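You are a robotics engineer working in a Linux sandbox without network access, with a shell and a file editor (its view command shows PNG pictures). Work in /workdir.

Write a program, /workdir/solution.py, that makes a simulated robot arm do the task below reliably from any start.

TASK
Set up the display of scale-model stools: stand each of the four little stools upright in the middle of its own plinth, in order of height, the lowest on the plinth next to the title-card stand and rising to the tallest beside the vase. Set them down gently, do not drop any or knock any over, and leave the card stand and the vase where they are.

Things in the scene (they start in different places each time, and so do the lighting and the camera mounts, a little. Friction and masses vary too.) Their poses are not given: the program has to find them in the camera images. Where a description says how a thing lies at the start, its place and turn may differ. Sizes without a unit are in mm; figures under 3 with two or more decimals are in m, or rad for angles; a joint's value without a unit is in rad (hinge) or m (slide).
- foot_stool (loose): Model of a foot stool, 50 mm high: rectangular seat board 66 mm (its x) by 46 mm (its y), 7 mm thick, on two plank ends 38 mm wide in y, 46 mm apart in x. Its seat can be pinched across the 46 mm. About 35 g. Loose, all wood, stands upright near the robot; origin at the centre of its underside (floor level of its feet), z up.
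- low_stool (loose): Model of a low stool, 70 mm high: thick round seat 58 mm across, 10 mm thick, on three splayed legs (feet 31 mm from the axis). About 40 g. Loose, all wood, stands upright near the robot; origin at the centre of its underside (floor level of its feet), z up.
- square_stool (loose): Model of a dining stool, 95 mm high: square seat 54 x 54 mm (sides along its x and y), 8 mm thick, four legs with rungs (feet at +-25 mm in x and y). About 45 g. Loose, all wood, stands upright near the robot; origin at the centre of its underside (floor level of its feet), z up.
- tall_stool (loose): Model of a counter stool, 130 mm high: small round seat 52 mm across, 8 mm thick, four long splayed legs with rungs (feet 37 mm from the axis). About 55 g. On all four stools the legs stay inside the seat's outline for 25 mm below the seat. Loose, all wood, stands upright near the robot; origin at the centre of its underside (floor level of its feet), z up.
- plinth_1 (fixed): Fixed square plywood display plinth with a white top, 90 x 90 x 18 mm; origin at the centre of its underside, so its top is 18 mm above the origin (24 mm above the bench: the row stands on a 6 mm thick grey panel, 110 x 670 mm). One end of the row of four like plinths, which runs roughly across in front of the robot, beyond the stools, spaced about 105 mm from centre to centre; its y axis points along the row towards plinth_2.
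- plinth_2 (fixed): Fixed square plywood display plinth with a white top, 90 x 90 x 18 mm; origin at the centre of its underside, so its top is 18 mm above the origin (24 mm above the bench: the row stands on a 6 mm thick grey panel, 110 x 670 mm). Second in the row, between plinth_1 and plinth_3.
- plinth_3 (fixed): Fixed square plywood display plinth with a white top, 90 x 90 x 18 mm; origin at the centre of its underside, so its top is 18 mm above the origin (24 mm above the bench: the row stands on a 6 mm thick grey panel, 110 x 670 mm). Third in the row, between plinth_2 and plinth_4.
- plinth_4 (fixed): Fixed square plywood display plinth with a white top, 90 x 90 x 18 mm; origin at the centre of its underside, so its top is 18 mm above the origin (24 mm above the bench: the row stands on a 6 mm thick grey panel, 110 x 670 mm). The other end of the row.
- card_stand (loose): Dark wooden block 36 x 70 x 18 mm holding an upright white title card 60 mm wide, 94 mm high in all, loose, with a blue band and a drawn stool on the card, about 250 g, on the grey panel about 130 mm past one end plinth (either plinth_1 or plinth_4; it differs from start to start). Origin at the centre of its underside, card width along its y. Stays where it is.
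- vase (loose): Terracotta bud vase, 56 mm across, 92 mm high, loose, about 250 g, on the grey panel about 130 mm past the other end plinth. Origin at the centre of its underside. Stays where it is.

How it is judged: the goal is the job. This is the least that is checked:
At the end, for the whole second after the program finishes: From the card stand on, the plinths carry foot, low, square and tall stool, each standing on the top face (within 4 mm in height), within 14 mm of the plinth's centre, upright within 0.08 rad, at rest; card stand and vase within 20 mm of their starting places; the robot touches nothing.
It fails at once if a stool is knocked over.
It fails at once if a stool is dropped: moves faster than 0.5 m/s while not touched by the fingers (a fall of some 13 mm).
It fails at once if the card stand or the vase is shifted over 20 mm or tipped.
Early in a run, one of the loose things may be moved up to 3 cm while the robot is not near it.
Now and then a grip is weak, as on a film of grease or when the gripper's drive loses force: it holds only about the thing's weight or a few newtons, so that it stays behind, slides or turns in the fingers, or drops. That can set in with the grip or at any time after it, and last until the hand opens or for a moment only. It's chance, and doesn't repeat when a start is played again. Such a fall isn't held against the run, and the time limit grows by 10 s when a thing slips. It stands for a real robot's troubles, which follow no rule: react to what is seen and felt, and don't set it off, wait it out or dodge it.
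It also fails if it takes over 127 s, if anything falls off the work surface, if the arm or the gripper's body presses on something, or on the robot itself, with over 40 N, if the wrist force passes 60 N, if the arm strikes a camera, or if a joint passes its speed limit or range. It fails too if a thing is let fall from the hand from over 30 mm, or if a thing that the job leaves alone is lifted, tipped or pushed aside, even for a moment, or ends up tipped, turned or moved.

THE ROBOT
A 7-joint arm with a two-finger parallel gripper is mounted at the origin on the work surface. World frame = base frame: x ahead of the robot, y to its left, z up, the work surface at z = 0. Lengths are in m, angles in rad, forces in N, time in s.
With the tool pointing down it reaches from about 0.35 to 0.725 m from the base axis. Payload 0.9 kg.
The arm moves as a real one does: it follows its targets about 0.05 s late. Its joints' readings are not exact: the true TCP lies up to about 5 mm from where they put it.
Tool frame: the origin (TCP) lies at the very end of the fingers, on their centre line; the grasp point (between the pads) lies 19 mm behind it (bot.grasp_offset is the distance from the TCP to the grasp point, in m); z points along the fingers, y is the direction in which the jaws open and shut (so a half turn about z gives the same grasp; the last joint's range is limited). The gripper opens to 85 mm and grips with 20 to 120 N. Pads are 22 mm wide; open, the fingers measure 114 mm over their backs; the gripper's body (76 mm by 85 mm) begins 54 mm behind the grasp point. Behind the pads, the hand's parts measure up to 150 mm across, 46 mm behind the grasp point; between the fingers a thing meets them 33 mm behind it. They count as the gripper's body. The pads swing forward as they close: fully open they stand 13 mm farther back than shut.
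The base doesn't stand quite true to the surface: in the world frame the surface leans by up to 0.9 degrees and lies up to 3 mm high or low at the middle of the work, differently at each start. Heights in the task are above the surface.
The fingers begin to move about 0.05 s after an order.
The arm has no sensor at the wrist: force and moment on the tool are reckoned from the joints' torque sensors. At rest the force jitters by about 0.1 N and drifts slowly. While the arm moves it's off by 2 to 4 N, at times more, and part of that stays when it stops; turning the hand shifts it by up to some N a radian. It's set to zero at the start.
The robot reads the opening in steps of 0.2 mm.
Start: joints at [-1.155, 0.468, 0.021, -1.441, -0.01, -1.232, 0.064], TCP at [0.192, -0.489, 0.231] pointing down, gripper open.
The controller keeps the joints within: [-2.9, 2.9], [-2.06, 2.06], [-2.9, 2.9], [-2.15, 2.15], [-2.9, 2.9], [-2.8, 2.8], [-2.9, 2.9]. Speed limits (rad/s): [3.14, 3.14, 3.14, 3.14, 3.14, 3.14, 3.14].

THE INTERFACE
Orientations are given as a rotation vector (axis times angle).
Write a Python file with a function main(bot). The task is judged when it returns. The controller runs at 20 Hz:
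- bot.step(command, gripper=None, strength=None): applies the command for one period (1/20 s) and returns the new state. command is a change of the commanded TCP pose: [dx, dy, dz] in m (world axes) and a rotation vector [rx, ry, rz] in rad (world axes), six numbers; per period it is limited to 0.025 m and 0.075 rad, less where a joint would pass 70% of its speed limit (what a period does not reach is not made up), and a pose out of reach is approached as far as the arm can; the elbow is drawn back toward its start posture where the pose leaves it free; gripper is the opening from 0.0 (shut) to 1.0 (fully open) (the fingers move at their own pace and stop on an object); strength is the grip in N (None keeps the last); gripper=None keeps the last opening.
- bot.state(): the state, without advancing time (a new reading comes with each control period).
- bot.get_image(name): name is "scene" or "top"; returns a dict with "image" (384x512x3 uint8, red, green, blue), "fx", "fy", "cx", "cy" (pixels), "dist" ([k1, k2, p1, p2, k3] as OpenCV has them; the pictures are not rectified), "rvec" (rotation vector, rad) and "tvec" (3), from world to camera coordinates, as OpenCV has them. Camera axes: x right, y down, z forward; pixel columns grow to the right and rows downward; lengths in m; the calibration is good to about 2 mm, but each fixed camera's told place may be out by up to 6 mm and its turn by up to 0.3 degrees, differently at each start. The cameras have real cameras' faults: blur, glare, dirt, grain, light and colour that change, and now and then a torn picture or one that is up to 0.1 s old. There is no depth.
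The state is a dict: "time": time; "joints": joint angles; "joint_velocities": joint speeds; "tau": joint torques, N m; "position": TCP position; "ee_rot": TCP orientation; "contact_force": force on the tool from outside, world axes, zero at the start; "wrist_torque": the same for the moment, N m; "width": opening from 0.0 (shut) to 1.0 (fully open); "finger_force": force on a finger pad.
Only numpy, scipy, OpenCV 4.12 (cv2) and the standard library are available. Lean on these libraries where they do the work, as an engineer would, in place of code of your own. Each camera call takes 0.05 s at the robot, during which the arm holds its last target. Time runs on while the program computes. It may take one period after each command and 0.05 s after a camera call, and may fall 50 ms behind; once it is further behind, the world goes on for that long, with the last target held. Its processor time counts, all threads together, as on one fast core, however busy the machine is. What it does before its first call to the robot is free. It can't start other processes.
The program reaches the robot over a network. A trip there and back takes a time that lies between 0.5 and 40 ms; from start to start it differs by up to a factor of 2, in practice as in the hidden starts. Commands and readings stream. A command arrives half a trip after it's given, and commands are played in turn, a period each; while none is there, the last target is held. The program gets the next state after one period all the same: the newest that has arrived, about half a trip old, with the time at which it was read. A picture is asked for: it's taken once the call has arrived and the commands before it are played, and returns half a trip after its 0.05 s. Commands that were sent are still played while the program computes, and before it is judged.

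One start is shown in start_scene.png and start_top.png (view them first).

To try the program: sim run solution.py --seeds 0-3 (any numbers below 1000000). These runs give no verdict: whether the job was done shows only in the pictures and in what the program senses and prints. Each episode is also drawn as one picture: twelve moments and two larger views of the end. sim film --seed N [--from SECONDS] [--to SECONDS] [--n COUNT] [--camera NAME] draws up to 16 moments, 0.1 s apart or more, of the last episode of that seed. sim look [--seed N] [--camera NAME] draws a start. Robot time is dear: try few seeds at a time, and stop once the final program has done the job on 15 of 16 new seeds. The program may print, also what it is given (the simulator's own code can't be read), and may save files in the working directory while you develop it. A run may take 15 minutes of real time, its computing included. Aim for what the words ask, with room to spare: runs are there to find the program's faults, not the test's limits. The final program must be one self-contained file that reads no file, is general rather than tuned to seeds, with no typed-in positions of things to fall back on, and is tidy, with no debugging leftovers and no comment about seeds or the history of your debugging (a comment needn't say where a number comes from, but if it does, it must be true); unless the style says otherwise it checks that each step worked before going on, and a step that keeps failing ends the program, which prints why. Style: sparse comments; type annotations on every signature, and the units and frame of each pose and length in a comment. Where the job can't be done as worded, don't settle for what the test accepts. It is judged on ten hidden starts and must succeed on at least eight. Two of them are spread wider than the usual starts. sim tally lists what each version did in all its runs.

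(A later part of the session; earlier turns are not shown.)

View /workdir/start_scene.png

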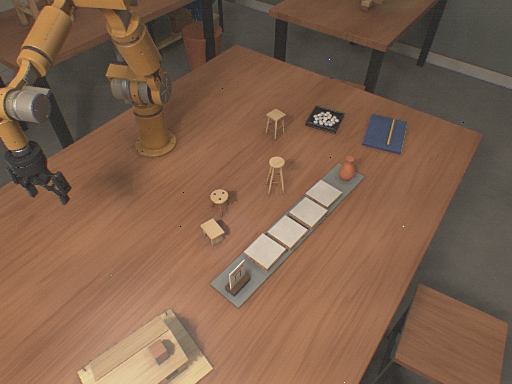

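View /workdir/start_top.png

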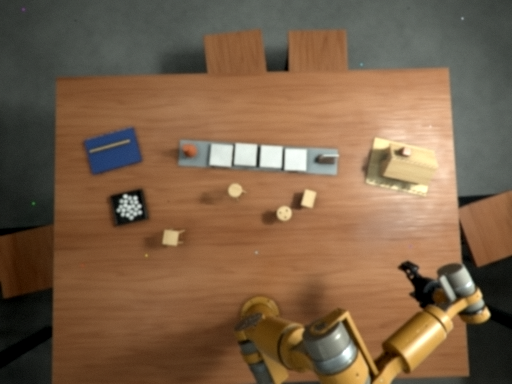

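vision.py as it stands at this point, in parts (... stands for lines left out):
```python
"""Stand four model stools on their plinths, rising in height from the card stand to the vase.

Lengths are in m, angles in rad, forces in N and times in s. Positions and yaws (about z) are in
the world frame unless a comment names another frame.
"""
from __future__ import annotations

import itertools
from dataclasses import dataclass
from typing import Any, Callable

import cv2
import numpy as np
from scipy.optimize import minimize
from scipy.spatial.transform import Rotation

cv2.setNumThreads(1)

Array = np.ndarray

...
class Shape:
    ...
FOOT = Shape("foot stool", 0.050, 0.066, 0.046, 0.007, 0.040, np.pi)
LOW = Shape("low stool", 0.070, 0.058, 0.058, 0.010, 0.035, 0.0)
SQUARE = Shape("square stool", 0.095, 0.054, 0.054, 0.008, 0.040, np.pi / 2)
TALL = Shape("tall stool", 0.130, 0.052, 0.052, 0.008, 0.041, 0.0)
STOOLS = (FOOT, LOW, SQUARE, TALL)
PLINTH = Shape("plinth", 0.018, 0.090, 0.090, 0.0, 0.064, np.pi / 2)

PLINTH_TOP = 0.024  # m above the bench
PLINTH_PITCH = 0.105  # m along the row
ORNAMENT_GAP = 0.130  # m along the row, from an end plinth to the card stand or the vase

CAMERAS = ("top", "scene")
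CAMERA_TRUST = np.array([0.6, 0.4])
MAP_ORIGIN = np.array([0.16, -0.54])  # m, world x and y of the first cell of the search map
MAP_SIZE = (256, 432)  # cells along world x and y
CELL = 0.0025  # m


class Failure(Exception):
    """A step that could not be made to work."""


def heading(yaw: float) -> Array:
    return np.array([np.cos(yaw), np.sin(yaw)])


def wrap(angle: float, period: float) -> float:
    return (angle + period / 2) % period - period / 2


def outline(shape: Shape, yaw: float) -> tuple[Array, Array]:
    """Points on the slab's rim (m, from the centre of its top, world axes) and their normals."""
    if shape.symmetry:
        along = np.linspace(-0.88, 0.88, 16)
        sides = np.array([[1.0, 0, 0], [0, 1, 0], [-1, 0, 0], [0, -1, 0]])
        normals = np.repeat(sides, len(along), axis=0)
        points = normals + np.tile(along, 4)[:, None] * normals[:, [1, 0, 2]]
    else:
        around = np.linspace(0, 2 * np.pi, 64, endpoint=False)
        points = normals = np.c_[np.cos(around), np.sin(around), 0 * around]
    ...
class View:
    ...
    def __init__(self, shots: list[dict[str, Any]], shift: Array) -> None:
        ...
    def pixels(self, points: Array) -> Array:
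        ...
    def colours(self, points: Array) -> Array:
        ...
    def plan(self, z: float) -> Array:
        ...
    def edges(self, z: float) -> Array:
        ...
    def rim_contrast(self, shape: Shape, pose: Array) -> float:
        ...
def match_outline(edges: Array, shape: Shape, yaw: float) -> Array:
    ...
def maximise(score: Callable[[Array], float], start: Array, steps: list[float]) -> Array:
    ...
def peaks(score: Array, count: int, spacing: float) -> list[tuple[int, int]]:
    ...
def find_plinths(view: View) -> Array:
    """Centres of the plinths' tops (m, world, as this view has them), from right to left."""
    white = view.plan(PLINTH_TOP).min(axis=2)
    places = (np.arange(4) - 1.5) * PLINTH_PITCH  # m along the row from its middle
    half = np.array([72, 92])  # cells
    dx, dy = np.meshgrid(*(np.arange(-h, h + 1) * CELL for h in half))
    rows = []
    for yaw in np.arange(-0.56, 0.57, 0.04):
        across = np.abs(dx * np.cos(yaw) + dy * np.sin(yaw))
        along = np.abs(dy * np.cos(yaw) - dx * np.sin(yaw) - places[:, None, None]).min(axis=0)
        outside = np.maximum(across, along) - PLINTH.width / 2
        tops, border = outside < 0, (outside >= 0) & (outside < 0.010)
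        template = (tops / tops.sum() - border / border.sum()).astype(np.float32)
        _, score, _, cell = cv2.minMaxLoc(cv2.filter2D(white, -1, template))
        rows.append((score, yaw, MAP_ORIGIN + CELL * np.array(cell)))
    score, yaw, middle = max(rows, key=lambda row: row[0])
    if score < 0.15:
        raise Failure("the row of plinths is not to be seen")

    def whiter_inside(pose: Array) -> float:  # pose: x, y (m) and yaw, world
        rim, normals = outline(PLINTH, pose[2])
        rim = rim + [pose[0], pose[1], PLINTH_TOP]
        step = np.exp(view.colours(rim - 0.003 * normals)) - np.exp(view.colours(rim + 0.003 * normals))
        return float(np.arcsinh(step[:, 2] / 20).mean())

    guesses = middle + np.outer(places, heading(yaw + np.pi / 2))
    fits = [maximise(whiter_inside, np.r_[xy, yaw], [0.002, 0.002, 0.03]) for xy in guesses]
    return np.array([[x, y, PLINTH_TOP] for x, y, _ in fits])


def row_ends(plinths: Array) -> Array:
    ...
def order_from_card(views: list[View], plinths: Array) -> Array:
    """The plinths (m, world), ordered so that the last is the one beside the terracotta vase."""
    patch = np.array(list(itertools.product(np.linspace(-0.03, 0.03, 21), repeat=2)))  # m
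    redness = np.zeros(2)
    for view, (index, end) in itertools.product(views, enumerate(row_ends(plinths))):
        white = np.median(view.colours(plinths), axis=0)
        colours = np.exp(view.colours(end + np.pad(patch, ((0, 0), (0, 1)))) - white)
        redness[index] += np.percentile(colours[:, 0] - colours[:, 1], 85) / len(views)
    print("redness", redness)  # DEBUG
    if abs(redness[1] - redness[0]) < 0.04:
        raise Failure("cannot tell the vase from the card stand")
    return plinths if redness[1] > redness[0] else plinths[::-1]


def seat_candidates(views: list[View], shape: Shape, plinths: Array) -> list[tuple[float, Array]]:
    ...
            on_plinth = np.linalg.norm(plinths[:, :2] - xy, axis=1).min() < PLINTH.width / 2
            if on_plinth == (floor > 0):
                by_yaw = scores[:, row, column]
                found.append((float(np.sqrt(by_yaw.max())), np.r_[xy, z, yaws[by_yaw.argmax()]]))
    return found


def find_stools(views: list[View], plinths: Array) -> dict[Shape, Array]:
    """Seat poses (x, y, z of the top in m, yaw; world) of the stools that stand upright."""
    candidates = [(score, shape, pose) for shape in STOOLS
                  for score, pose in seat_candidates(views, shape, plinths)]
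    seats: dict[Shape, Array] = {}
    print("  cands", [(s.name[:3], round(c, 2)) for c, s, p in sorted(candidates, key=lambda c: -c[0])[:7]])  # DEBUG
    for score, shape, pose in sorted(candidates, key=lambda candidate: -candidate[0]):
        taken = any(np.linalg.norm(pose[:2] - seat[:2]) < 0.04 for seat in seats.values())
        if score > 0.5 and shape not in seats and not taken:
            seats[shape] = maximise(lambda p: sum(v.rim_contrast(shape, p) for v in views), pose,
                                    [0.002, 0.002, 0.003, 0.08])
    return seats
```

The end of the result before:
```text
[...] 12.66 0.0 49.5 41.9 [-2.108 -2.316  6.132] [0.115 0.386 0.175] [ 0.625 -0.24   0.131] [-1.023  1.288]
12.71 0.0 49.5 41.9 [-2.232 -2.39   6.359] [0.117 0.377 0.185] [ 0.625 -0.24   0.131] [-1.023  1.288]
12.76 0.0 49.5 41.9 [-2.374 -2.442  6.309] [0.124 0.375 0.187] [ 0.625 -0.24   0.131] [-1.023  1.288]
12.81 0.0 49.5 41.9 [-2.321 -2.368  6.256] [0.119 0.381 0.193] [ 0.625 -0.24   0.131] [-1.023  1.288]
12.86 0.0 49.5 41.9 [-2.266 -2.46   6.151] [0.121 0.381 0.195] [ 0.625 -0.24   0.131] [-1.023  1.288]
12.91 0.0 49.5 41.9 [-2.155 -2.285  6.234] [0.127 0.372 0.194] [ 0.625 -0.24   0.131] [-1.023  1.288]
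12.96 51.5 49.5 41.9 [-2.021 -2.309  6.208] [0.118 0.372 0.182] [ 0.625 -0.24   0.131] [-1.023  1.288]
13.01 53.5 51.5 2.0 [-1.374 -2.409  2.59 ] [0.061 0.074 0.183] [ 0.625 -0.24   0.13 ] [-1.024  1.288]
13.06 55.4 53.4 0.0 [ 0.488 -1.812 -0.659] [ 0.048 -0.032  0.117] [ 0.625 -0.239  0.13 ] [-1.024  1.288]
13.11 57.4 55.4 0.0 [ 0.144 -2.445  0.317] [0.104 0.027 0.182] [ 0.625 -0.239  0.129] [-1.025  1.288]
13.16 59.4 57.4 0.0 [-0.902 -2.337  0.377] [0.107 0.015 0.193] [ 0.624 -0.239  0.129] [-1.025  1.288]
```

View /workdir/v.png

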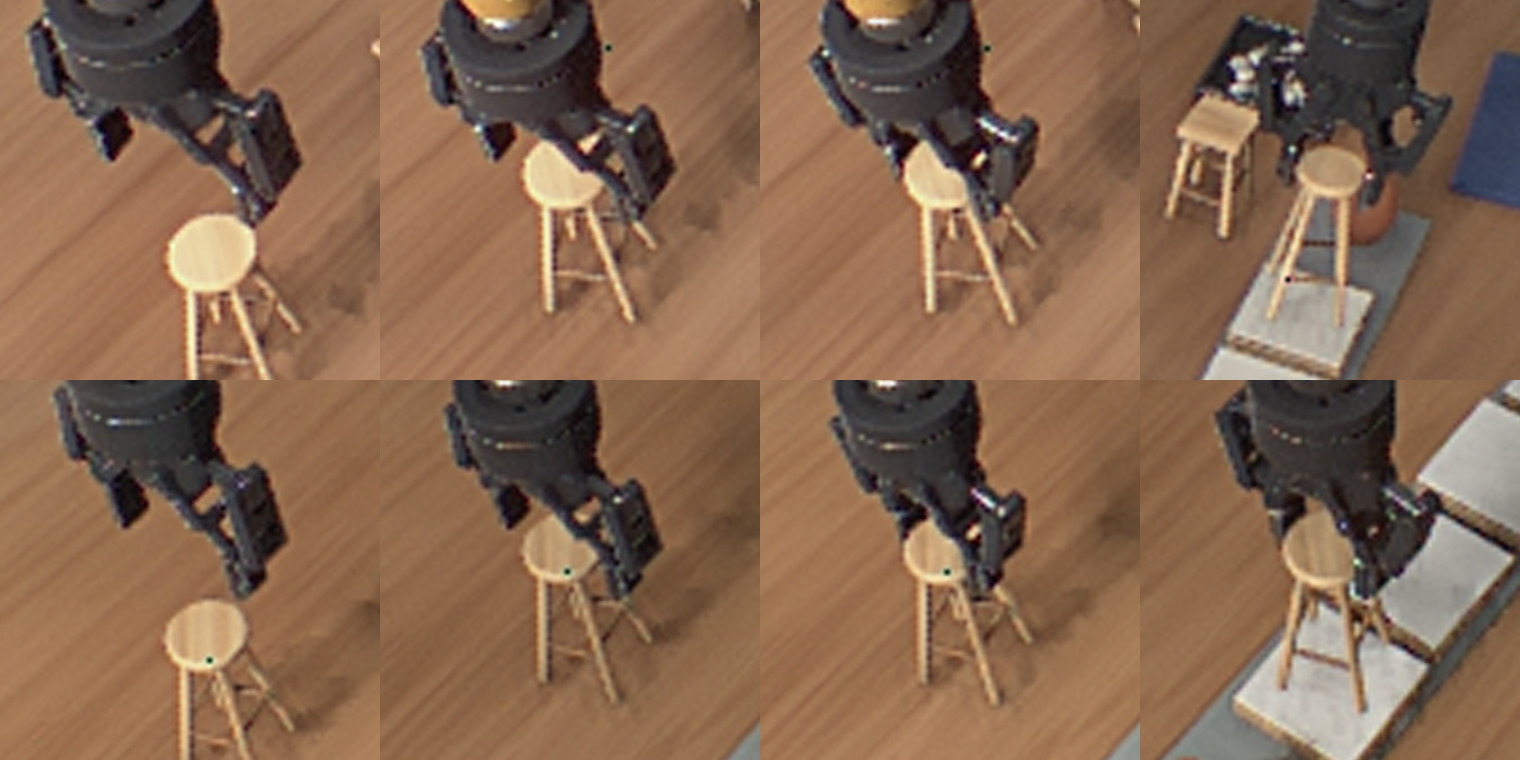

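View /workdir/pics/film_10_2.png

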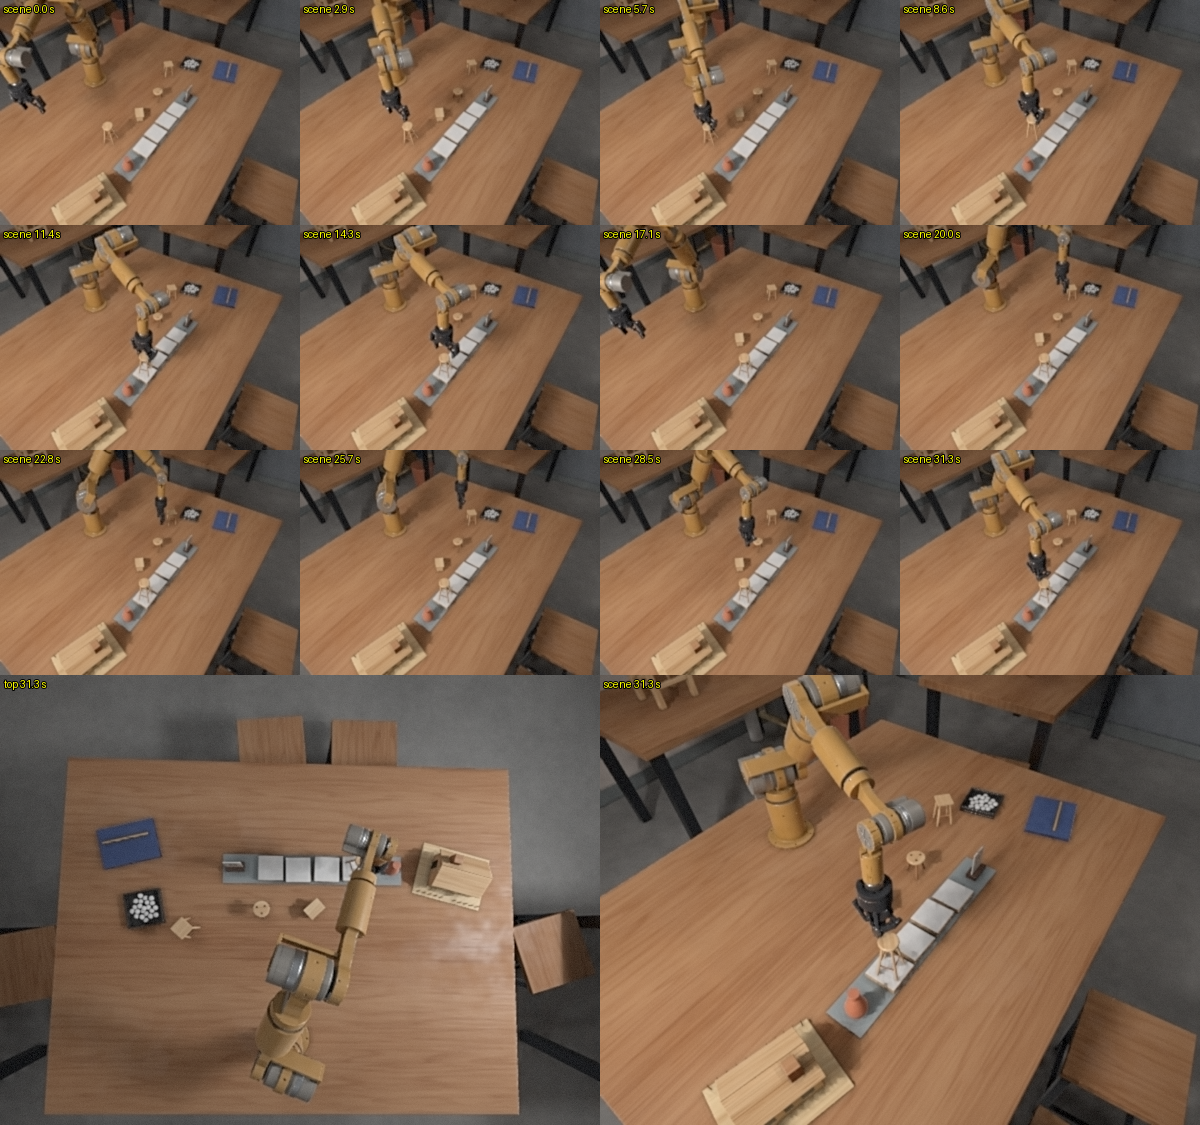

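```bash
cd /workdir; rm data/run_*; python3 - <<'E'
s=open('vision.py').read()
s=s.replace('''CELL = 0.0025  # m
''','''CELL = 0.0025  # m
MIN_MATCH = 0.5  # share of a seat's rim that has to be seen

PERIOD = 0.05  # s
FULL_OPENING = 0.085  # m
GRIP_FORCE = 40.0  # N
TOUCH_FORCE = 5.0  # N
BUMP_FORCE = 16.0  # N
GRIP_DEPTH = 0.025  # m, TCP below the top of the seat
TRAVEL_Z = 0.195  # m, world; TCP height that clears the tall stool on its plinth
BENCH_LIFT = 0.036  # m, feet above the bench; enough to lose a stool that stays behind
PLINTH_LIFT = 0.052  # m, feet above the bench; clears a plinth even if the seat has slid down
GATE_GAP = 0.115  # m, in front of a plinth's centre, where the straight run onto it starts
TRAVEL_SPEED, CARRY_SPEED, TOUCH_SPEED = 0.45, 0.17, 0.012  # m/s

WELL_CENTRED, CENTRED = 0.005, 0.010  # m from the plinth's centre
POLISH_UNTIL, START_UNTIL = 95.0, 109.0  # s, latest start of a fine correction and of any transfer
MAX_TRIES = 4
''')
s=s.replace('''def heading(''','''class Setback(Exception):
    """A step that went wrong and is worth another try after a fresh look."""


def heading(''')
s=s.replace('''            seats[shape] = maximise(lambda p: sum(v.rim_contrast(shape, p) for v in views), pose,
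                                    [0.002, 0.002, 0.003, 0.08])
''','''            seats[shape] = refine_seat(views, shape, pose)
''').replace("score > 0.5 and","score > MIN_MATCH and")
s=s.replace('''def find_stools(''','''def refine_seat(views: list[View], shape: Shape, guess: Array) -> Array:
    """The seat pose (x, y, z of the top in m, yaw; world) near the guess that fits both views."""

    def fit(pose: Array) -> float:
        height_penalty = ((pose[2] - guess[2]) / 0.03) ** 2
        return sum(view.rim_contrast(shape, pose) for view in views) - height_penalty

    return maximise(fit, guess, [0.002, 0.002, 0.003, 0.08])


def find_stools(''')
open('vision.py','w').write(s)
E
cat > motion.py <<'E'


class Eyes:
    """Both cameras, brought into agreement on the empty plinths."""

    def __init__(self, bot: Any) -> None:
        self.bot = bot
        self.shifts = dict.fromkeys(CAMERAS, np.zeros(3))  # m, world
        views = [self.view(camera) for camera in CAMERAS]
        seen = np.array([find_plinths(view) for view in views])
        gaps = seen[1] - seen[0]
        gap = np.median(gaps, axis=0)
        print("gaps", (gaps[:, :2] * 1000).round(1).tolist())  # DEBUG
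        if np.linalg.norm(gap) > 0.04:
            raise Setback("the cameras disagree about the plinths")
        self.shifts = {"top": -SCENE_TRUST * gap, "scene": (1 - SCENE_TRUST) * gap}
        plinths = seen[0] + SCENE_TRUST * (gap + (gaps - gap).clip(-0.002, 0.002))
        dx, dy, _ = plinths[-1] - plinths[0]
        self.row_yaw = float(np.arctan2(-dx, dy))  # across the row, away from the robot
        self.plinths = order_from_card(views, plinths)  # m, world; in the order of STOOLS

    def view(self, camera: str) -> View:
        return View([self.bot.get_image(camera) for _ in range(3)], self.shifts[camera])

    def survey(self) -> dict[Shape, Array]:
        return find_stools([self.view(camera) for camera in CAMERAS], self.plinths)

    def confirm(self, seats: dict[Shape, Array]) -> None:
        """Check, past the arm, that no stool on the bench has left its pose (m, world)."""
        view = self.view("scene")
        reach = round(0.04 / CELL)
        for shape, seat in seats.items():
            if floor_under(shape, seat) > 0:
                continue
            edges = view.edges(seat[2] - shape.thickness / 4)
            centre = tuple((seat[:2] - MAP_ORIGIN) / CELL)
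            near = cv2.merge([cv2.getRectSubPix(part, (81, 81), centre) for part in cv2.split(edges)])
            scores = np.max([match_outline(near, shape, seat[3] + turn)
                             for turn in np.linspace(-0.5, 0.5, 5)], axis=0)
            scores = cv2.getRectSubPix(scores, (2 * reach + 1, 2 * reach + 1), (40, 40))
            in_place = scores[reach - 1:reach + 2, reach - 1:reach + 2].max()
            print("  confirm", shape.name, round(float(in_place), 2), round(float(scores.max()), 2))  # DEBUG
            if scores.max() > max(MIN_MATCH, in_place + 0.1):
                raise Setback(f"the {shape.name} has moved")


def floor_under(shape: Shape, seat: Array) -> float:
    """Height above the bench (m) of what a stool with this seat pose (m, world) stands on."""
    return PLINTH_TOP if seat[2] - shape.height > 0.6 * PLINTH_TOP else 0.0


@dataclass
class Transfer:
    """One stool's way to its plinth."""

    shape: Shape
    route: Array  # rows of x, y (m, world), the feet's height above the bench (m), the hand's yaw
    cost: float


def crowding(shape: Shape, poses: Array, obstacles: Array) -> float:
    """Penalty for passing close to things with the open hand and this stool in it.

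    poses: rows as in Transfer.route. obstacles: rows of x, y, top and radius (m, world).
    """
    x, y, lift, yaw = poses.T[:, :, None]
    dx, dy, top, radius = obstacles[:, 0] - x, obstacles[:, 1] - y, obstacles[:, 2], obstacles[:, 3]
    above_tcp = top - (lift + shape.height - GRIP_DEPTH)
    half_x = np.interp(above_tcp, [0.02, 0.06], [0.015, 0.043])  # m, the hand in the tool frame
    half_y = np.interp(above_tcp, [0.02, 0.05], [0.057, 0.075])
    to_hand = np.hypot((np.abs(dx * np.cos(yaw) + dy * np.sin(yaw)) - half_x).clip(0),
                       (np.abs(dy * np.cos(yaw) - dx * np.sin(yaw)) - half_y).clip(0))
    to_stool = np.hypot(dx, dy) - shape.radius
    gaps = np.minimum(np.where(above_tcp > -0.012, to_hand, np.inf),
                      np.where(top > lift - 0.025, to_stool, np.inf)).min(axis=0) - radius
    return float(np.sum(6 * (0.045 - gaps).clip(0) + 150 * (0.012 - gaps).clip(0)))


def plan_transfer(shape: Shape, seats: dict[Shape, Array], eyes: Eyes) -> Transfer:
    """The grip with most room and the lowest clear route; seats are poses in m, world."""
    start, goal = seats[shape][:2], eyes.plinths[STOOLS.index(shape), :2]
    floor = floor_under(shape, seats[shape])
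    obstacles = np.array([[*seat[:3], other.radius] for other, seat in seats.items() if other != shape]
                         + [[x, y, 0.10, 0.05] for x, y, _ in row_ends(eyes.plinths)])
    unseen = [other.height + 0.03 for other in STOOLS if other not in seats]
    lowest = max([PLINTH_LIFT if floor else BENCH_LIFT] + unseen)

    # The hand ends with its jaws across the row, a quarter turn either way from row_yaw.
    if shape.symmetry:
        turns = seats[shape][3] - eyes.row_yaw + np.array([0, shape.symmetry])
    else:
        turns = np.linspace(-np.pi / 2, np.pi / 2, 12, endpoint=False)
    turn = min((wrap(t, np.pi) for t in turns), key=lambda t: crowding(
        shape, np.array([[*start, floor, eyes.row_yaw + t]]), obstacles) - 0.05 * abs(t))
    grip_yaw, end_yaw = eyes.row_yaw + turn, eyes.row_yaw + np.copysign(np.pi / 2, turn)
    first = [*start, floor, grip_yaw]

    if floor and np.linalg.norm(goal - start) < PLINTH.width / 2:
        hop = [first, [*start, BENCH_LIFT, grip_yaw], [*goal, BENCH_LIFT, end_yaw]]
        return Transfer(shape, np.array(hop), 0.0)

    across, along = heading(eyes.row_yaw), heading(eyes.row_yaw + np.pi / 2)
    gate = goal - GATE_GAP * across
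    bends = [start + share * ((gate - start) @ along) * along - back * across
             for share in (0.0, 0.5, 1.0) for back in np.arange(-0.15, 0.16, 0.05)]
    detours = [[]] + [[bend] for bend in bends
                      if (gate - bend) @ across > 0 and np.linalg.norm(bend) > 0.37]
    options = []
    for lift, detour in itertools.product(np.arange(lowest, 0.17, 0.022), detours):
        over = max(lift, PLINTH_LIFT)
        route = np.array([first, [*start, lift, grip_yaw],
                          *([*bend, lift, (grip_yaw + end_yaw) / 2] for bend in detour),
                          [*gate, lift, end_yaw], [*gate, over, end_yaw], [*goal, over, end_yaw]])
        poses = np.linspace(route[:-1], route[1:], 25).reshape(-1, 4)
        length = np.linalg.norm(np.diff(route[:, :2], axis=0), axis=1).sum()
        extra = length - np.linalg.norm(gate - start) + 0.05 * len(detour)
        options.append(Transfer(shape, route, crowding(shape, poses, obstacles) + extra + 8 * lift))
    return min(options, key=lambda option: option.cost)


def pointing_down(yaw: float) -> Rotation:
    return Rotation.from_euler("xz", [np.pi, yaw])


class Arm:
    """Guarded moves with the tool pointing down; yaw is the heading of the tool's x axis."""

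    def __init__(self, bot: Any) -> None:
        self.bot = bot
        self.state = bot.state()
        self.opening = FULL_OPENING  # m, commanded
        self.position = np.array(self.state["position"])  # m, world; commanded TCP
        self.rotation = Rotation.from_rotvec(self.state["ee_rot"])
        self.yaw = float(self.rotation.as_euler("xyz")[2])

    @property
    def width(self) -> float:
        return self.state["width"] * FULL_OPENING  # m

    def step(self, position: Array, yaw: float) -> None:
        rotation = pointing_down(yaw)
        command = np.r_[position - self.position, (rotation * self.rotation.inv()).as_rotvec()]
        self.state = self.bot.step(command, self.opening / FULL_OPENING, GRIP_FORCE)
        self.position, self.rotation, self.yaw = position, rotation, yaw

    def wait(self, duration: float) -> None:
        for _ in range(round(duration / PERIOD)):
            self.step(self.position, self.yaw)

    def follow(self, path: Array, yaw: float, speed: float,
               stop: Callable[[], bool] | None = None) -> bool:
        """Run smoothly through evenly spaced TCP positions (m, world); False if stopped early."""
        length = np.linalg.norm(np.diff(path, axis=0), axis=1).sum()
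        duration = max(1.5 * length / speed, 1.2 * abs(yaw - self.yaw), np.sqrt(6 * length / 0.9))
        phase = np.linspace(0, 1, int(duration / PERIOD) + 2)[1:]
        poses = np.c_[path, np.linspace(self.yaw, yaw, len(path))]
        curve = make_interp_spline(np.linspace(0, 1, len(path)), poses, k=1)
        resting_force = self.state["contact_force"]
        for pose in curve(phase ** 2 * (3 - 2 * phase)):
            self.step(pose[:3], pose[3])
            force = self.state["contact_force"]
            if min(np.linalg.norm(force), np.linalg.norm(force - resting_force)) > BUMP_FORCE:
                self.step(np.array(self.state["position"]), self.yaw)
                raise Setback("the hand met something")
            if stop and stop():
                return False
        return True

    def move(self, goal: Array, yaw: float, speed: float,
             stop: Callable[[], bool] | None = None) -> bool:
        """Go straight to a TCP position (m, world); False if stopped early."""
        return self.follow(np.array([self.position, goal]), yaw, speed, stop)

    def settle(self) -> None:
        """Come to rest and make up any motion that the controller cut short."""
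        goal, yaw = self.position, self.yaw
        for _ in range(3):
            self.wait(0.2)
            position, rotation = self.state["position"], Rotation.from_rotvec(self.state["ee_rot"])
            twist = (rotation * self.rotation.inv()).as_rotvec()
            if np.linalg.norm(position - goal) < 0.002 and np.linalg.norm(twist) < 0.015:
                return
            print("  resync", position - goal, twist)  # DEBUG
            self.position, self.rotation, self.yaw = np.array(position), rotation, yaw + twist[2]
            self.move(goal, yaw, CARRY_SPEED)
        raise Setback("the arm does not reach its target")

    def travel(self, xy: Array, yaw: float) -> None:
        """Rise clear of everything, then swing about the base to above xy (m, world)."""
        self.move(np.r_[self.position[:2], TRAVEL_Z], self.yaw, TRAVEL_SPEED)
        ends = [(np.hypot(x, y), np.arctan2(y, x)) for x, y in (self.position[:2], xy)]
        arc = [[*(radius * heading(angle)), TRAVEL_Z] for radius, angle in np.linspace(*ends, 30)]
        self.follow(np.array(arc), yaw, TRAVEL_SPEED)
        self.settle()

    def jaws(self, opening: float) -> None:
        """Ease the fingers to an opening (m), 2 mm a period."""
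        steps = int(abs(opening - self.width) / 0.002) + 2
        for self.opening in np.linspace(self.width, opening, steps)[1:]:
            self.wait(PERIOD)
        self.wait(0.1)

    def holds(self, shape: Shape) -> bool:
        return self.opening < shape.width and abs(self.width - shape.width) < 0.006

    def grip_is_weak(self) -> bool:
        return self.state["finger_force"] < 0.4 * GRIP_FORCE

    def touch_down(self, expected_z: float) -> None:
        """Lower until the feet are felt, or are sure to be down; expected_z: TCP in m, world."""
        forces = [self.state["contact_force"][2]] * 3
        while self.position[2] > expected_z - 0.014:
            self.step(self.position - [0, 0, TOUCH_SPEED * PERIOD], self.yaw)
            forces.append(self.state["contact_force"][2])
            if forces[-1] - np.median(forces[-20:]) > TOUCH_FORCE:
                break
        print("  touch", round((self.position[2] - expected_z) * 1000, 1), np.round(forces[-8:], 1))  # DEBUG
        self.step(self.position + [0, 0, 0.001], self.yaw)
        self.wait(0.1)


def tcp_at(shape: Shape, pose: Array, offset: Array) -> Array:
    """TCP position (m, world) that holds the stool at a row of Transfer.route."""
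    return np.r_[pose[:2] + offset, pose[2] + shape.height - GRIP_DEPTH]


def grip(arm: Arm, transfer: Transfer, offset: Array) -> None:
    shape, pose = transfer.shape, transfer.route[0]
    target = tcp_at(shape, pose, offset)
    arm.move(target, pose[3], CARRY_SPEED)
    arm.settle()
    arm.jaws(shape.width - 0.010)
    print("  grip", round(arm.width * 1000, 1), round(arm.state["finger_force"], 1), arm.state["time"])  # DEBUG
    if not arm.holds(shape):
        raise Setback(f"the fingers did not close on the seat of the {shape.name}")
    if arm.grip_is_weak():
        raise Setback(f"the grip on the {shape.name} is weak")


def set_down(arm: Arm, shape: Shape, floor: float) -> None:
    """Stand the held stool on what is beneath it, `floor` (m) above the bench."""
    standing_z = floor + shape.height - GRIP_DEPTH  # m, world; TCP
    if arm.position[2] > standing_z + 0.03:
        arm.move(np.r_[arm.position[:2], standing_z + 0.028], arm.yaw, CARRY_SPEED)
        arm.wait(0.1)
    arm.touch_down(standing_z)


def carry(arm: Arm, transfer: Transfer, offset: Array) -> None:
    """Take the held stool to its plinth, or put it back down if the grip fails before the row."""
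    shape, route = transfer.shape, transfer.route
    floor = route[0, 2]
    try:
        for pose in route[1:-1]:
            if not arm.move(tcp_at(shape, pose, offset), pose[3], CARRY_SPEED, arm.grip_is_weak):
                raise Setback(f"the grip on the {shape.name} gave way")
        # The plinth's edge is no place to stop, so the last leg ends only if the stool is gone.
        floor = PLINTH_TOP
        if not arm.move(tcp_at(shape, route[-1], offset), route[-1, 3], CARRY_SPEED,
                        lambda: not arm.holds(shape)):
            raise Setback(f"the {shape.name} slipped out")
        arm.settle()
    except Setback:
        arm.wait(0.1)
        if arm.holds(shape):
            set_down(arm, shape, floor)
        raise
    set_down(arm, shape, floor)
    if not arm.holds(shape):
        raise Setback(f"the {shape.name} slipped out")


class HandEye:
    """Kalman estimate of what to add to a seen position (m, world x and y) to put the TCP there."""

    def __init__(self) -> None:
        self.offset = np.zeros(2)
        self.covariance = 0.004 ** 2 * np.eye(2)

    def update(self, transfer: Transfer, miss: Array) -> None:
        # miss: m, world; the placed stool less its plinth's centre. The jaws centre a stool along
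        # the tool's y, while an error along its x is carried from the grip to the plinth.
        effect = np.eye(2) - np.outer(heading(transfer.route[-1, 3]), heading(transfer.route[0, 3]))
        spread = effect @ self.covariance @ effect.T + 0.002 ** 2 * np.eye(2)
        if miss @ np.linalg.solve(spread, miss) < 16:
            gain = self.covariance @ effect.T @ np.linalg.inv(spread)
            self.offset = self.offset - gain @ miss
            self.covariance = self.covariance - gain @ effect @ self.covariance


def next_transfer(seats: dict[Shape, Array], misses: dict[Shape, Array], eyes: Eyes,
                  tries: Counter[Shape], time: float) -> Transfer | None:
    """The easiest transfer still due, low stools first; misses are in m, world x and y."""
    due = [shape for shape, miss in misses.items() if np.linalg.norm(miss) > CENTRED]
    if not due and time < POLISH_UNTIL:
        due = [shape for shape, miss in misses.items()
               if np.linalg.norm(miss) > WELL_CENTRED and tries[shape] < MAX_TRIES - 1]
    return min((plan_transfer(shape, seats, eyes) for shape in due),
               key=lambda transfer: transfer.cost + 4 * transfer.shape.height, default=None)


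def open_eyes(bot: Any) -> Eyes:
    for _ in range(MAX_TRIES):
        try:
            return Eyes(bot)
        except Setback as setback:
            print(f"Looking again: {setback}.")
    raise Failure("the row of plinths could not be made out")


def set_up_display(bot: Any) -> None:
    arm, eyes, hand_eye = Arm(bot), open_eyes(bot), HandEye()
    park_xy, park_yaw = arm.position[:2], arm.yaw  # m, world; out of both cameras' way
    tries: Counter[Shape] = Counter()
    placed = None
    vain_looks = 0
    while True:
        seats = eyes.survey()
        misses = {shape: seat[:2] - eyes.plinths[STOOLS.index(shape), :2]
                  for shape, seat in seats.items()}
        if placed and placed.shape in misses:
            hand_eye.update(placed, misses[placed.shape])
        placed = None
        time = bot.state()["time"]
        print("T", round(time, 1), {s.name[:3]: (np.r_[misses[s], seats[s][2] - s.height] * 1000).round(1).tolist() for s in STOOLS if s in seats}, "off", hand_eye.offset * 1000)  # DEBUG
        transfer = next_transfer(seats, misses, eyes, tries, time)
        if transfer is None:
            unseen = [shape.name for shape in STOOLS if shape not in seats]
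            if not unseen:
                return
            vain_looks += 1
            if vain_looks == MAX_TRIES:
                raise Failure(f"not seen standing upright: {', '.join(unseen)}")
            continue
        if tries[transfer.shape] == MAX_TRIES:
            raise Failure(f"the {transfer.shape.name} is not in place after {MAX_TRIES} tries")
        if time > START_UNTIL:
            raise Failure(f"no time is left to place the {transfer.shape.name}")
        tries[transfer.shape] += 1
        print("  plan", transfer.shape.name, round(transfer.cost, 2), len(transfer.route), transfer.route[1], transfer.route[-1])  # DEBUG
        try:
            arm.travel(transfer.route[0, :2] + hand_eye.offset, transfer.route[0, 3])
            eyes.confirm(seats)
            grip(arm, transfer, hand_eye.offset)
            carry(arm, transfer, hand_eye.offset)
            placed = transfer
        except Setback as setback:
            print(f"Looking again: {setback}.")
            print("  at", arm.state["time"], arm.width, arm.state["finger_force"])  # DEBUG
        arm.jaws(FULL_OPENING)
        arm.travel(park_xy, park_yaw)


def main(bot: Any) -> None:
    try:
        set_up_display(bot)
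    except (Failure, Setback) as problem:
        print(f"Stopped: {problem}.")
    else:
        print("Done: all four stools are seen standing in the middle of their plinths.")
E
python3 - <<'E'
s=open('vision.py').read()
s=s.replace("CAMERA_TRUST = np.array([0.6, 0.4])","SCENE_TRUST = 0.4  # weight of the scene camera where the two disagree")
s=s.replace("import itertools\n","import itertools\nfrom collections import Counter\n").replace("from scipy.optimize","from scipy.interpolate import make_interp_spline\nfrom scipy.optimize")
s=s.replace('raise Failure(','raise Setback(')
open('vision.py','w').write(s)
E
cat vision.py motion.py logwrap.py > dev.py; time sim run dev.py --seeds 0-3
```

```text
seed 0: ran (76.98 s, 4.97 s of it while the program computed)
  peaks (forces smoothed over 0.04 s; joint_speed as a share of its limit): {'wrist_N': 8.54, 'joint_speed': 0.35}
  printed:
    LOG /workdir/data/run_7182866236.pkl
    gaps [[-11.8, 4.8], [-11.9, 7.1], [-13.9, 7.9], [-13.8, 10.1]]
    redness [0.0781 0.2536]
      cands [('low', 0.89), ('foo', 0.69), ('squ', 0.67), ('tal', 0.66), ('foo', 0.43), ('tal', 0.43), ('low', 0.42)]
    T 1.5 {'foo': [-199.7, 115.2, 1.3], 'low': [-256.1, -362.9, -5.4], 'squ': [-214.1, 120.2, 5.2], 'tal': [-133.5, -101.3, 1.1]} off [0. 0.]
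      plan foot stool 0.57 5 [ 0.4363  0.0119  0.036  -0.7506] [ 0.636  -0.1033  0.052  -1.7037]
      confirm low stool 0.89 0.89
      confirm foot stool 0.66 0.66
      confirm square stool 0.58 0.58
      confirm tall stool 0.79 0.79
      grip 45.1 40.9 7.4417
      resync [ 0.0014 -0.0006  0.0014] [-0.0018 -0.0021 -0.0001]
      resync [-0.0019  0.0003 -0.0021] [0.0007 0.0056 0.0002]
      touch -1.4 [-0.8 -0.5 -1.6 -0.6 -1.1 -0.8  2.9  6.5]
      cands [('low', 0.89), ('tal', 0.67), ('squ', 0.67), ('foo', 0.47), ('foo', 0.45), ('foo', 0.44), ('tal', 0.42)]
    T 19.4 {'low': [-246.5, -349.6, -4.5], 'squ': [-214.3, 120.5, 4.5], 'tal': [-133.5, -101.6, 0.9]} off [0. 0.]
      plan low stool 0.94 5 [ 0.4082 -0.3476  0.08   -1.7037] [ 0.6547  0.0019  0.08   -1.7037]
      confirm low stool 0.89 0.89
      confirm tall stool 0.77 0.77
      confirm square stool 0.64 0.64
      grip 55.6 41.8 23.7167
      touch 2.2 [-0.4  0.1 -0.2 -0.4 -0.9  0.3  0.5  4.6]
      cands [('tal', 0.69), ('squ', 0.66), ('low', 0.52), ('foo', 0.48), ('foo', 0.44), ('tal', 0.42), ('low', 0.41)]
    T 37.3 {'low': [1.5, -2.6, 26.1], 'squ': [-214.2, 120.5, 4.8], 'tal': [-133.4, -101.7, 0.9]} off [-1.4306  0.1913]
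      plan tall stool 0.88 5 [ 0.5444  0.1069  0.08   -1.7037] [ 0.6777  0.2087  0.08   -1.7037]
      confirm tall stool 0.77 0.77
      confirm square stool 0.54 0.54
      grip 49.7 40.9 42.475
      touch -0.2 [-1.3 -1.1 -0.8 -0.7 -0.6 -0.   2.3  4.8]
      cands [('tal', 0.68), ('squ', 0.65), ('low', 0.51), ('foo', 0.47), ('tal', 0.41), ('foo', 0.39), ('foo', 0.38)]
    T 54.6 {'low': [1.6, -2.8, 26.2], 'squ': [-214.3, 120.5, 4.9], 'tal': [3.1, 0.3, 25.2]} off [-2.7643  0.3696]
      plan square stool 0.96 5 [0.4513 0.2248 0.08   0.8778] [0.6656 0.1043 0.08   1.4379]
      confirm square stool 0.57 0.57
      grip 53.1 41.7 60.35
      touch -2.0 [-0.2 -0.3 -1.1 -1.5 -1.1  2.7  4.1  6.6]
      cands [('tal', 0.72), ('squ', 0.57), ('low', 0.52), ('foo', 0.48), ('tal', 0.45), ('foo', 0.4), ('low', 0.38)]
    T 73.0 {'low': [1.4, -1.8, 25.8], 'squ': [-1.1, 3.2, 25.9], 'tal': [2.8, -0.1, 25.8]} off [-2.1073 -1.1488]
      cands [('tal', 0.71), ('squ', 0.57), ('low', 0.52), ('foo', 0.47), ('tal', 0.42), ('foo', 0.41), ('low', 0.38)]
    T 73.9 {'low': [1.8, -1.8, 25.8], 'squ': [-1.1, 3.1, 26.2], 'tal': [3.0, -0.0, 25.7]} off [-2.1073 -1.1488]
      cands [('tal', 0.72), ('squ', 0.56), ('low', 0.52), ('foo', 0.47), ('tal', 0.45), ('foo', 0.44), ('squ', 0.37)]
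    T 74.7 {'low': [1.5, -1.5, 25.6], 'squ': [-1.2, 3.1, 26.2], 'tal': [3.0, -0.1, 25.6]} off [-2.1073 -1.1488]
      cands [('tal', 0.72), ('squ', 0.57), ('low', 0.51), ('foo', 0.47), ('foo', 0.42), ('tal', 0.41), ('squ', 0.38)]
    T 75.6 {'low': [1.4, -1.5, 25.5], 'squ': [-1.1, 3.3, 25.9], 'tal': [2.9, 0.2, 25.8]} off [-2.1073 -1.1488]
    Stopped: not seen standing upright: foot stool.
seed 1: ran (110.26 s, 4.97 s of it while the program computed)
  peaks (forces smoothed over 0.04 s; joint_speed as a share of its limit): {'wrist_N': 7.65, 'joint_speed': 0.34}
  printed:
    LOG /workdir/data/run_7182866024.pkl
    gaps [[6.9, -10.1], [8.0, -11.8], [7.1, -11.4], [7.8, -10.7]]
    redness [0.059  0.2775]
      cands [('tal', 0.88), ('low', 0.88), ('squ', 0.76), ('foo', 0.75), ('foo', 0.47), ('low', 0.43), ('squ', 0.43)]
    T 1.5 {'foo': [-291.0, -241.7, 1.8], 'low': [-145.7, 147.3, -0.2], 'squ': [-145.0, -219.3, -0.7], 'tal': [-315.8, 106.7, 0.9]} off [0. 0.]
      plan low stool 0.4 5 [ 0.5183  0.1552  0.036  -1.6507] [ 0.664   0.0079  0.052  -1.6507]
      confirm tall stool 0.0 0.32
      confirm low stool 0.92 0.92
      confirm square stool 0.89 0.89
      confirm foot stool 0.16 0.92
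    Looking again: the foot stool has moved.
      at 4.8083 0.08498307962529274 0.0
      cands [('low', 0.89), ('tal', 0.88), ('squ', 0.76), ('foo', 0.76), ('foo', 0.47), ('low', 0.44), ('squ', 0.42)]
    T 8.9 {'foo': [-299.6, -260.3, 2.6], 'low': [-145.9, 147.4, -0.3], 'squ': [-144.5, -219.6, 0.2], 'tal': [-315.8, 106.7, 1.0]} off [0. 0.]
      plan low stool 0.4 5 [ 0.5181  0.1553  0.036  -1.6507] [ 0.664   0.0079  0.052  -1.6507]
      confirm low stool 0.92 0.92
      confirm tall stool -0.01 0.32
      confirm square stool 0.87 0.87
      confirm foot stool 0.91 0.91
      grip 55.6 42.0 14.55
      touch -2.6 [-0.8  0.6 -1.  -1.6 -1.5 -0.8  3.6  5.2]
      cands [('tal', 0.88), ('squ', 0.76), ('foo', 0.76), ('low', 0.59), ('foo', 0.47), ('low', 0.43), ('squ', 0.42)]
    T 26.0 {'foo': [-299.5, -260.3, 2.8], 'low': [-3.0, 0.8, 23.6], 'squ': [-144.5, -219.9, 0.6], 'tal': [-315.8, 106.5, 1.1]} off [ 2.3928 -0.1915]
      plan square stool 0.51 5 [ 0.5279 -0.109   0.036  -1.4146] [ 0.6725  0.1109  0.052  -1.6507]
      confirm tall stool 0.86 0.86
      confirm square stool 0.87 0.87
      confirm foot stool 0.91 0.91
      grip 52.9 41.8 30.7917
      touch -2.6 [-0.6 -1.  -1.1 -0.3 -1.   1.6  3.5  6. ]
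      cands [('tal', 0.88), ('foo', 0.76), ('squ', 0.61), ('low', 0.58), ('squ', 0.42), ('low', 0.41), ('foo', 0.41)]
    T 43.4 {'foo': [-300.1, -260.2, 1.9], 'low': [-4.7, 3.5, 20.6], 'squ': [-0.6, 1.1, 21.0], 'tal': [-315.7, 106.8, 1.0]} off [ 2.5804 -0.3321]
      plan foot stool 0.53 5 [ 0.3563 -0.353   0.036   0.6757] [ 0.6564 -0.0929  0.052   1.4909]
      confirm tall stool 0.87 0.87
      confirm foot stool 0.91 0.91
      grip 45.1 41.0 49.125
      touch -3.8 [-0.5 -0.  -1.5 -1.4 -1.2 -1.  -0.9  6.1]
      cands [('tal', 0.88), ('squ', 0.6), ('low', 0.57), ('foo', 0.52), ('squ', 0.43), ('low', 0.42), ('foo', 0.4)]
    T 63.3 {'foo': [2.8, -6.8, 33.4], 'low': [0.4, 12.8, 23.6], 'squ': [-0.2, 0.3, 21.4], 'tal': [-315.8, 106.4, 1.2]} off [1.115  4.5381]
      plan low stool 0.0 3 [ 0.6644  0.0206  0.036  -1.6507] [ 0.664   0.0079  0.036  -1.6507]
      confirm tall stool 0.86 0.86
      grip 51.0 38.0 68.65
    Looking again: the fingers did not close on the seat of the low stool.
      at 68.65 0.05095421545667447 37.9614020884037
      cands [('tal', 0.88), ('squ', 0.6), ('low', 0.58), ('foo', 0.53), ('squ', 0.42), ('low', 0.41), ('foo', 0.4)]
    T 74.2 {'foo': [3.6, -7.2, 33.9], 'low': [-6.4, 5.3, 18.5], 'squ': [-0.5, 0.6, 21.3], 'tal': [-316.0, 106.9, 0.7]} off [1.115  4.5381]
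      plan tall stool 0.55 5 [ 0.3654  0.3263  0.036  -1.6507] [ 0.6814  0.2194  0.052  -1.6507]
      confirm tall stool 0.63 0.63
      grip 49.5 41.0 80.125
      resync [ 0.0011 -0.0007  0.0019] [-0.0007 -0.0026 -0.0014]
      touch -2.0 [-0.3 -1.3 -1.  -0.8 -1.3 -0.7  2.5  4.8]
      cands [('tal', 0.81), ('squ', 0.59), ('low', 0.58), ('foo', 0.53), ('squ', 0.43), ('foo', 0.41), ('low', 0.4)]
    T 93.2 {'foo': [3.1, -7.0, 33.8], 'low': [-5.5, 3.9, 20.2], 'squ': [-0.9, 0.2, 22.5], 'tal': [-2.7, -0.2, 22.5]} off [1.7092 4.8524]
      plan foot stool 0.0 3 [ 0.6595 -0.0999  0.036   1.464 ] [ 0.6564 -0.0929  0.036   1.4909]
      resync [-0.0025  0.0007 -0.0022] [0.0009 0.0005 0.0022]
      grip 44.9 40.9 100.1
      resync [ 0.0016 -0.0002  0.0014] [-0.0003 -0.0033 -0.0005]
      touch 0.6 [ 0.1 -0.3 -0.4 -0.  -0.3 -0.4  0.4  7.4]
      cands [('tal', 0.82), ('squ', 0.59), ('low', 0.56), ('foo', 0.53), ('squ', 0.42), ('squ', 0.42), ('foo', 0.42)]
    T 108.8 {'foo': [-4.0, 8.4, 21.4], 'low': [-3.4, 0.4, 24.6], 'squ': [-0.2, 0.4, 22.1], 'tal': [-2.9, 0.2, 22.1]} off [1.7092 4.8524]
    Done: all four stools are seen standing in the middle of their plinths.
seed 2: ran (91.39 s, 4.4 s of it while the program computed)
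  peaks (forces smoothed over 0.04 s; joint_speed as a share of its limit): {'wrist_N': 8.2, 'joint_speed': 0.34}
  printed:
    LOG /workdir/data/run_7182866353.pkl
    gaps [[-6.9, 2.3], [-7.4, 3.6], [-9.0, 3.9], [-8.4, 4.7]]
    redness [0.2713 0.0627]
      cands [('tal', 0.9), ('foo', 0.88), ('low', 0.88), ('squ', 0.79), ('low', 0.48), ('foo', 0.48), ('low', 0.42)]
    T 1.4 {'foo': [-148.8, -163.1, -1.5], 'low': [-149.8, 127.6, 1.4], 'squ': [-233.4, 474.0, 3.7], 'tal': [-181.8, -63.6, -4.1]} off [0. 0.]
      plan tall stool 0.44 5 [ 0.4426 -0.3025  0.036  -1.5537] [ 0.6243 -0.2389  0.052  -1.5537]
      confirm tall stool 0.88 0.88
      confirm foot stool 0.85 0.85
      confirm low stool 0.68 0.68
      confirm square stool 0.05 0.66
    Looking again: the square stool has moved.
      at 3.65 0.08498307962529274 0.0
      cands [('tal', 0.9), ('foo', 0.88), ('low', 0.88), ('squ', 0.73), ('low', 0.48), ('foo', 0.46), ('low', 0.43)]
    T 6.6 {'foo': [-148.8, -163.2, -1.5], 'low': [-149.9, 127.8, 0.9], 'squ': [-224.7, 501.6, 4.3], 'tal': [-181.8, -63.4, -4.5]} off [0. 0.]
      plan tall stool 0.44 5 [ 0.4425 -0.3023  0.036  -1.5537] [ 0.6243 -0.2389  0.052  -1.5537]
      confirm tall stool 0.87 0.87
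      confirm foot stool 0.85 0.85
      confirm low stool 0.71 0.71
      confirm square stool 0.66 0.66
      grip 49.5 41.0 10.8
      touch 0.4 [-0.9 -1.2 -1.5 -1.6 -1.  -0.7  3.4  5.3]
    Looking again: the grip on the tall stool gave way.
      at 14.15 0.04952892271662763 41.954224325018004
      cands [('tal', 0.89), ('low', 0.88), ('foo', 0.88), ('squ', 0.73), ('low', 0.47), ('foo', 0.45), ('foo', 0.43)]
    T 18.6 {'foo': [-148.8, -163.2, -1.6], 'low': [-149.7, 127.8, 1.2], 'squ': [-224.3, 501.2, 4.6], 'tal': [-181.0, -63.8, -3.5]} off [0. 0.]
      plan tall stool 0.44 5 [ 0.4433 -0.3027  0.036  -1.5537] [ 0.6243 -0.2389  0.052  -1.5537]
      confirm tall stool 0.85 0.85
      confirm low stool 0.71 0.71
      confirm foot stool 0.85 0.85
      confirm square stool 0.66 0.66
      grip 49.5 41.1 22.6667
      resync [ 0.0002 -0.0016  0.0015] [-0.0021 -0.0018 -0.0019]
      touch 1.6 [-0.3 -0.2  0.2 -0.6 -0.2  2.8  4.   6.5]
      cands [('low', 0.88), ('foo', 0.87), ('squ', 0.74), ('tal', 0.64), ('foo', 0.46), ('low', 0.46), ('foo', 0.45)]
    T 32.9 {'foo': [-148.5, -163.2, -1.4], 'low': [-149.6, 127.9, 0.9], 'squ': [-224.1, 501.2, 4.4], 'tal': [1.5, 0.4, 20.9]} off [-1.1726 -0.02  ]
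      plan low stool 0.75 5 [ 0.4658  0.0998  0.08   -1.5537] [ 0.6155 -0.0281  0.08   -1.5537]
      resync [-0.0009  0.0008 -0.002 ] [-0.0006  0.0044  0.0008]
      confirm low stool 0.84 0.84
      confirm foot stool 0.84 0.84
      confirm square stool 0.33 0.33
      grip 55.6 41.9 38.7
      touch -0.8 [-0.5 -0.4  0.2 -0.3 -0.8  0.7  0.   6.1]
      cands [('foo', 0.87), ('squ', 0.73), ('tal', 0.64), ('low', 0.54), ('foo', 0.5), ('low', 0.47), ('foo', 0.45)]
    T 50.2 {'foo': [-148.7, -163.1, -1.5], 'low': [1.6, -1.3, 24.0], 'squ': [-224.2, 501.4, 4.0], 'tal': [1.4, 0.5, 20.9]} off [-1.864  -0.0319]
      plan foot stool 0.53 5 [ 0.4702 -0.0884  0.036  -0.8227] [ 0.619   0.0747  0.052  -1.5537]
      confirm foot stool 0.85 0.85
      confirm square stool 0.68 0.68
      grip 44.9 40.9 55.5417
      resync [0.0019 0.0007 0.0018] [ 0.0016 -0.0048  0.0011]
      resync [-0.0016 -0.0002 -0.0014] [-0.0007  0.0044  0.0001]
      touch 2.8 [-0.6 -0.1 -0.2  0.5 -0.2 -0.1  1.2  5. ]
      cands [('squ', 0.74), ('foo', 0.68), ('tal', 0.64), ('low', 0.54), ('low', 0.47), ('foo', 0.46), ('foo', 0.46)]
    T 67.8 {'foo': [-0.7, 0.4, 23.4], 'low': [1.9, -1.5, 24.6], 'squ': [-224.1, 501.4, 4.0], 'tal': [1.8, -0.6, 22.2]} off [-1.725  -0.4719]
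      plan square stool 0.62 5 [0.3943 0.3664 0.036  0.8595] [ 0.6184 -0.135   0.052   1.5879]
      confirm square stool 0.67 0.67
      grip 52.9 41.7 74.1833
      touch -5.6 [-1.3 -1.5 -0.5 -1.4 -0.6  1.1  3.7  6.2]
      cands [('squ', 0.69), ('foo', 0.68), ('tal', 0.63), ('low', 0.62), ('low', 0.44), ('low', 0.44), ('foo', 0.43)]
    T 90.0 {'foo': [-0.5, -0.6, 24.4], 'low': [2.3, -1.5, 24.7], 'squ': [2.0, -3.9, 26.6], 'tal': [0.6, -0.9, 21.8]} off [-2.659   2.1776]
    Done: all four stools are seen standing in the middle of their plinths.
seed 3: ran (102.92 s, 4.2 s of it while the program computed)
  peaks (forces smoothed over 0.04 s; joint_speed as a share of its limit): {'wrist_N': 10.13, 'joint_speed': 0.38}
  printed:
    LOG /workdir/data/run_7182868518.pkl
    gaps [[-1.1, 2.6], [-2.0, 2.9], [-1.7, 0.8], [-1.5, 1.2]]
    redness [0.072  0.2642]
      cands [('low', 0.94), ('tal', 0.91), ('foo', 0.9), ('squ', 0.71), ('squ', 0.5), ('foo', 0.43), ('foo', 0.42)]
    T 1.5 {'foo': [-232.3, -102.5, -3.9], 'low': [-123.1, -48.3, -3.9], 'squ': [-157.4, 194.7, -2.2], 'tal': [-135.3, -641.8, -2.8]} off [0. 0.]
      plan low stool 0.4 5 [ 0.5487 -0.0103  0.036  -1.3959] [ 0.6719  0.038   0.052  -1.3959]
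      confirm low stool 0.89 0.89
      confirm tall stool 0.91 0.91
      confirm foot stool 0.89 0.89
      confirm square stool 0.67 0.67
      grip 55.8 42.2 7.0667
      touch 1.6 [-3.4 -3.3 -2.5 -1.9 -2.4 -2.   2.7  3.5]
      cands [('tal', 0.91), ('foo', 0.91), ('squ', 0.71), ('squ', 0.51), ('low', 0.47), ('squ', 0.44), ('foo', 0.44)]
    T 17.4 {'foo': [-252.6, -101.9, -4.7], 'squ': [-157.4, 194.8, -2.3], 'tal': [-135.4, -641.8, -3.0]} off [0. 0.]
      plan foot stool 0.94 5 [ 0.4353 -0.1698  0.1    -0.2805] [ 0.6878 -0.068   0.1    -1.3959]
      confirm tall stool 0.89 0.89
      confirm foot stool 0.92 0.92
      confirm square stool 0.75 0.75
      grip 44.9 41.0 22.6417
      touch 4.0 [-1.9 -1.5 -2.4 -1.8 -2.5  0.9  2.3  5.6]
      cands [('tal', 0.91), ('squ', 0.71), ('low', 0.59), ('foo', 0.57), ('squ', 0.5), ('squ', 0.45), ('foo', 0.44)]
    T 34.7 {'foo': [1.0, -5.9, 27.1], 'low': [-0.7, -1.9, 24.0], 'squ': [-157.5, 194.9, -2.5], 'tal': [-135.4, -641.9, -2.8]} off [0.7178 4.7894]
      plan square stool 0.59 5 [0.4958 0.3329 0.036  0.102 ] [ 0.6533  0.138   0.052  -1.3959]
      confirm tall stool 0.9 0.9
      confirm square stool 0.71 0.71
      grip 52.9 41.7 40.9917
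      touch 0.4 [-1.1 -1.1 -2.5 -2.   0.2  1.4  3.2  4.9]
      cands [('tal', 0.91), ('squ', 0.66), ('low', 0.6), ('foo', 0.57), ('foo', 0.44), ('squ', 0.43), ('foo', 0.42)]
    T 53.2 {'foo': [0.9, -6.3, 26.7], 'low': [-0.3, -2.0, 24.0], 'squ': [-0.1, 0.3, 23.2], 'tal': [-135.4, -641.9, -2.9]} off [0.7491 4.5758]
      plan tall stool 0.55 5 [ 0.4974 -0.3988  0.036  -1.3959] [ 0.6329  0.2431  0.052  -1.3959]
      confirm tall stool 0.89 0.89
      grip 49.5 41.1 57.35
      touch 1.0 [-3.1 -2.  -1.7 -0.8  0.4  2.   3.3  5.9]
    Looking again: the grip on the tall stool gave way.
      at 61.1 0.04952892271662763 42.03734693233855
      cands [('tal', 0.91), ('squ', 0.65), ('low', 0.6), ('foo', 0.57), ('foo', 0.44), ('squ', 0.44), ('foo', 0.42)]
    T 65.4 {'foo': [0.9, -6.3, 26.8], 'low': [-0.4, -1.9, 23.7], 'squ': [-0.2, 0.2, 23.3], 'tal': [-132.0, -632.8, -3.3]} off [0.7491 4.5758]
      plan tall stool 0.55 5 [ 0.5009 -0.3897  0.036  -1.3959] [ 0.6329  0.2431  0.052  -1.3959]
      confirm tall stool 0.88 0.88
      grip 50.2 20.6 69.5417
      touch -5.0 [1.3 1.  0.8 0.4 0.4 3.7 4.9 7.3]
      cands [('tal', 0.83), ('squ', 0.63), ('low', 0.61), ('foo', 0.57), ('foo', 0.44), ('squ', 0.43), ('foo', 0.42)]
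    T 85.9 {'foo': [0.8, -6.5, 26.7], 'low': [-0.3, -2.0, 23.8], 'squ': [-0.4, 0.3, 25.5], 'tal': [1.0, -1.7, 22.7]} off [0.5131 4.7415]
      plan foot stool 0.0 3 [ 0.6886 -0.0744  0.036   1.725 ] [ 0.6878 -0.068   0.036   1.7456]
      grip 44.9 40.9 92.7167
      touch -0.6 [-2.  -2.1 -2.2 -1.4 -0.7 -1.7 -1.9  5.7]
      cands [('tal', 0.83), ('squ', 0.63), ('low', 0.61), ('foo', 0.55), ('squ', 0.43), ('foo', 0.43), ('foo', 0.42)]
    T 101.5 {'foo': [1.0, -2.1, 29.5], 'low': [-0.4, -1.6, 23.3], 'squ': [-0.5, 0.2, 23.5], 'tal': [1.0, -1.7, 22.7]} off [0.3501 4.8562]
    Done: all four stools are seen standing in the middle of their plinths.
seed 0 drawn, picture: /workdir/pics/film_14_0.png
seed 1 drawn, picture: /workdir/pics/film_14_1.png
seed 2 drawn, picture: /workdir/pics/film_14_2.png
seed 3 drawn, picture: /workdir/pics/film_14_3.png
4 run

real	2m22.032s
user	0m0.041s
sys	0m0.004s
```

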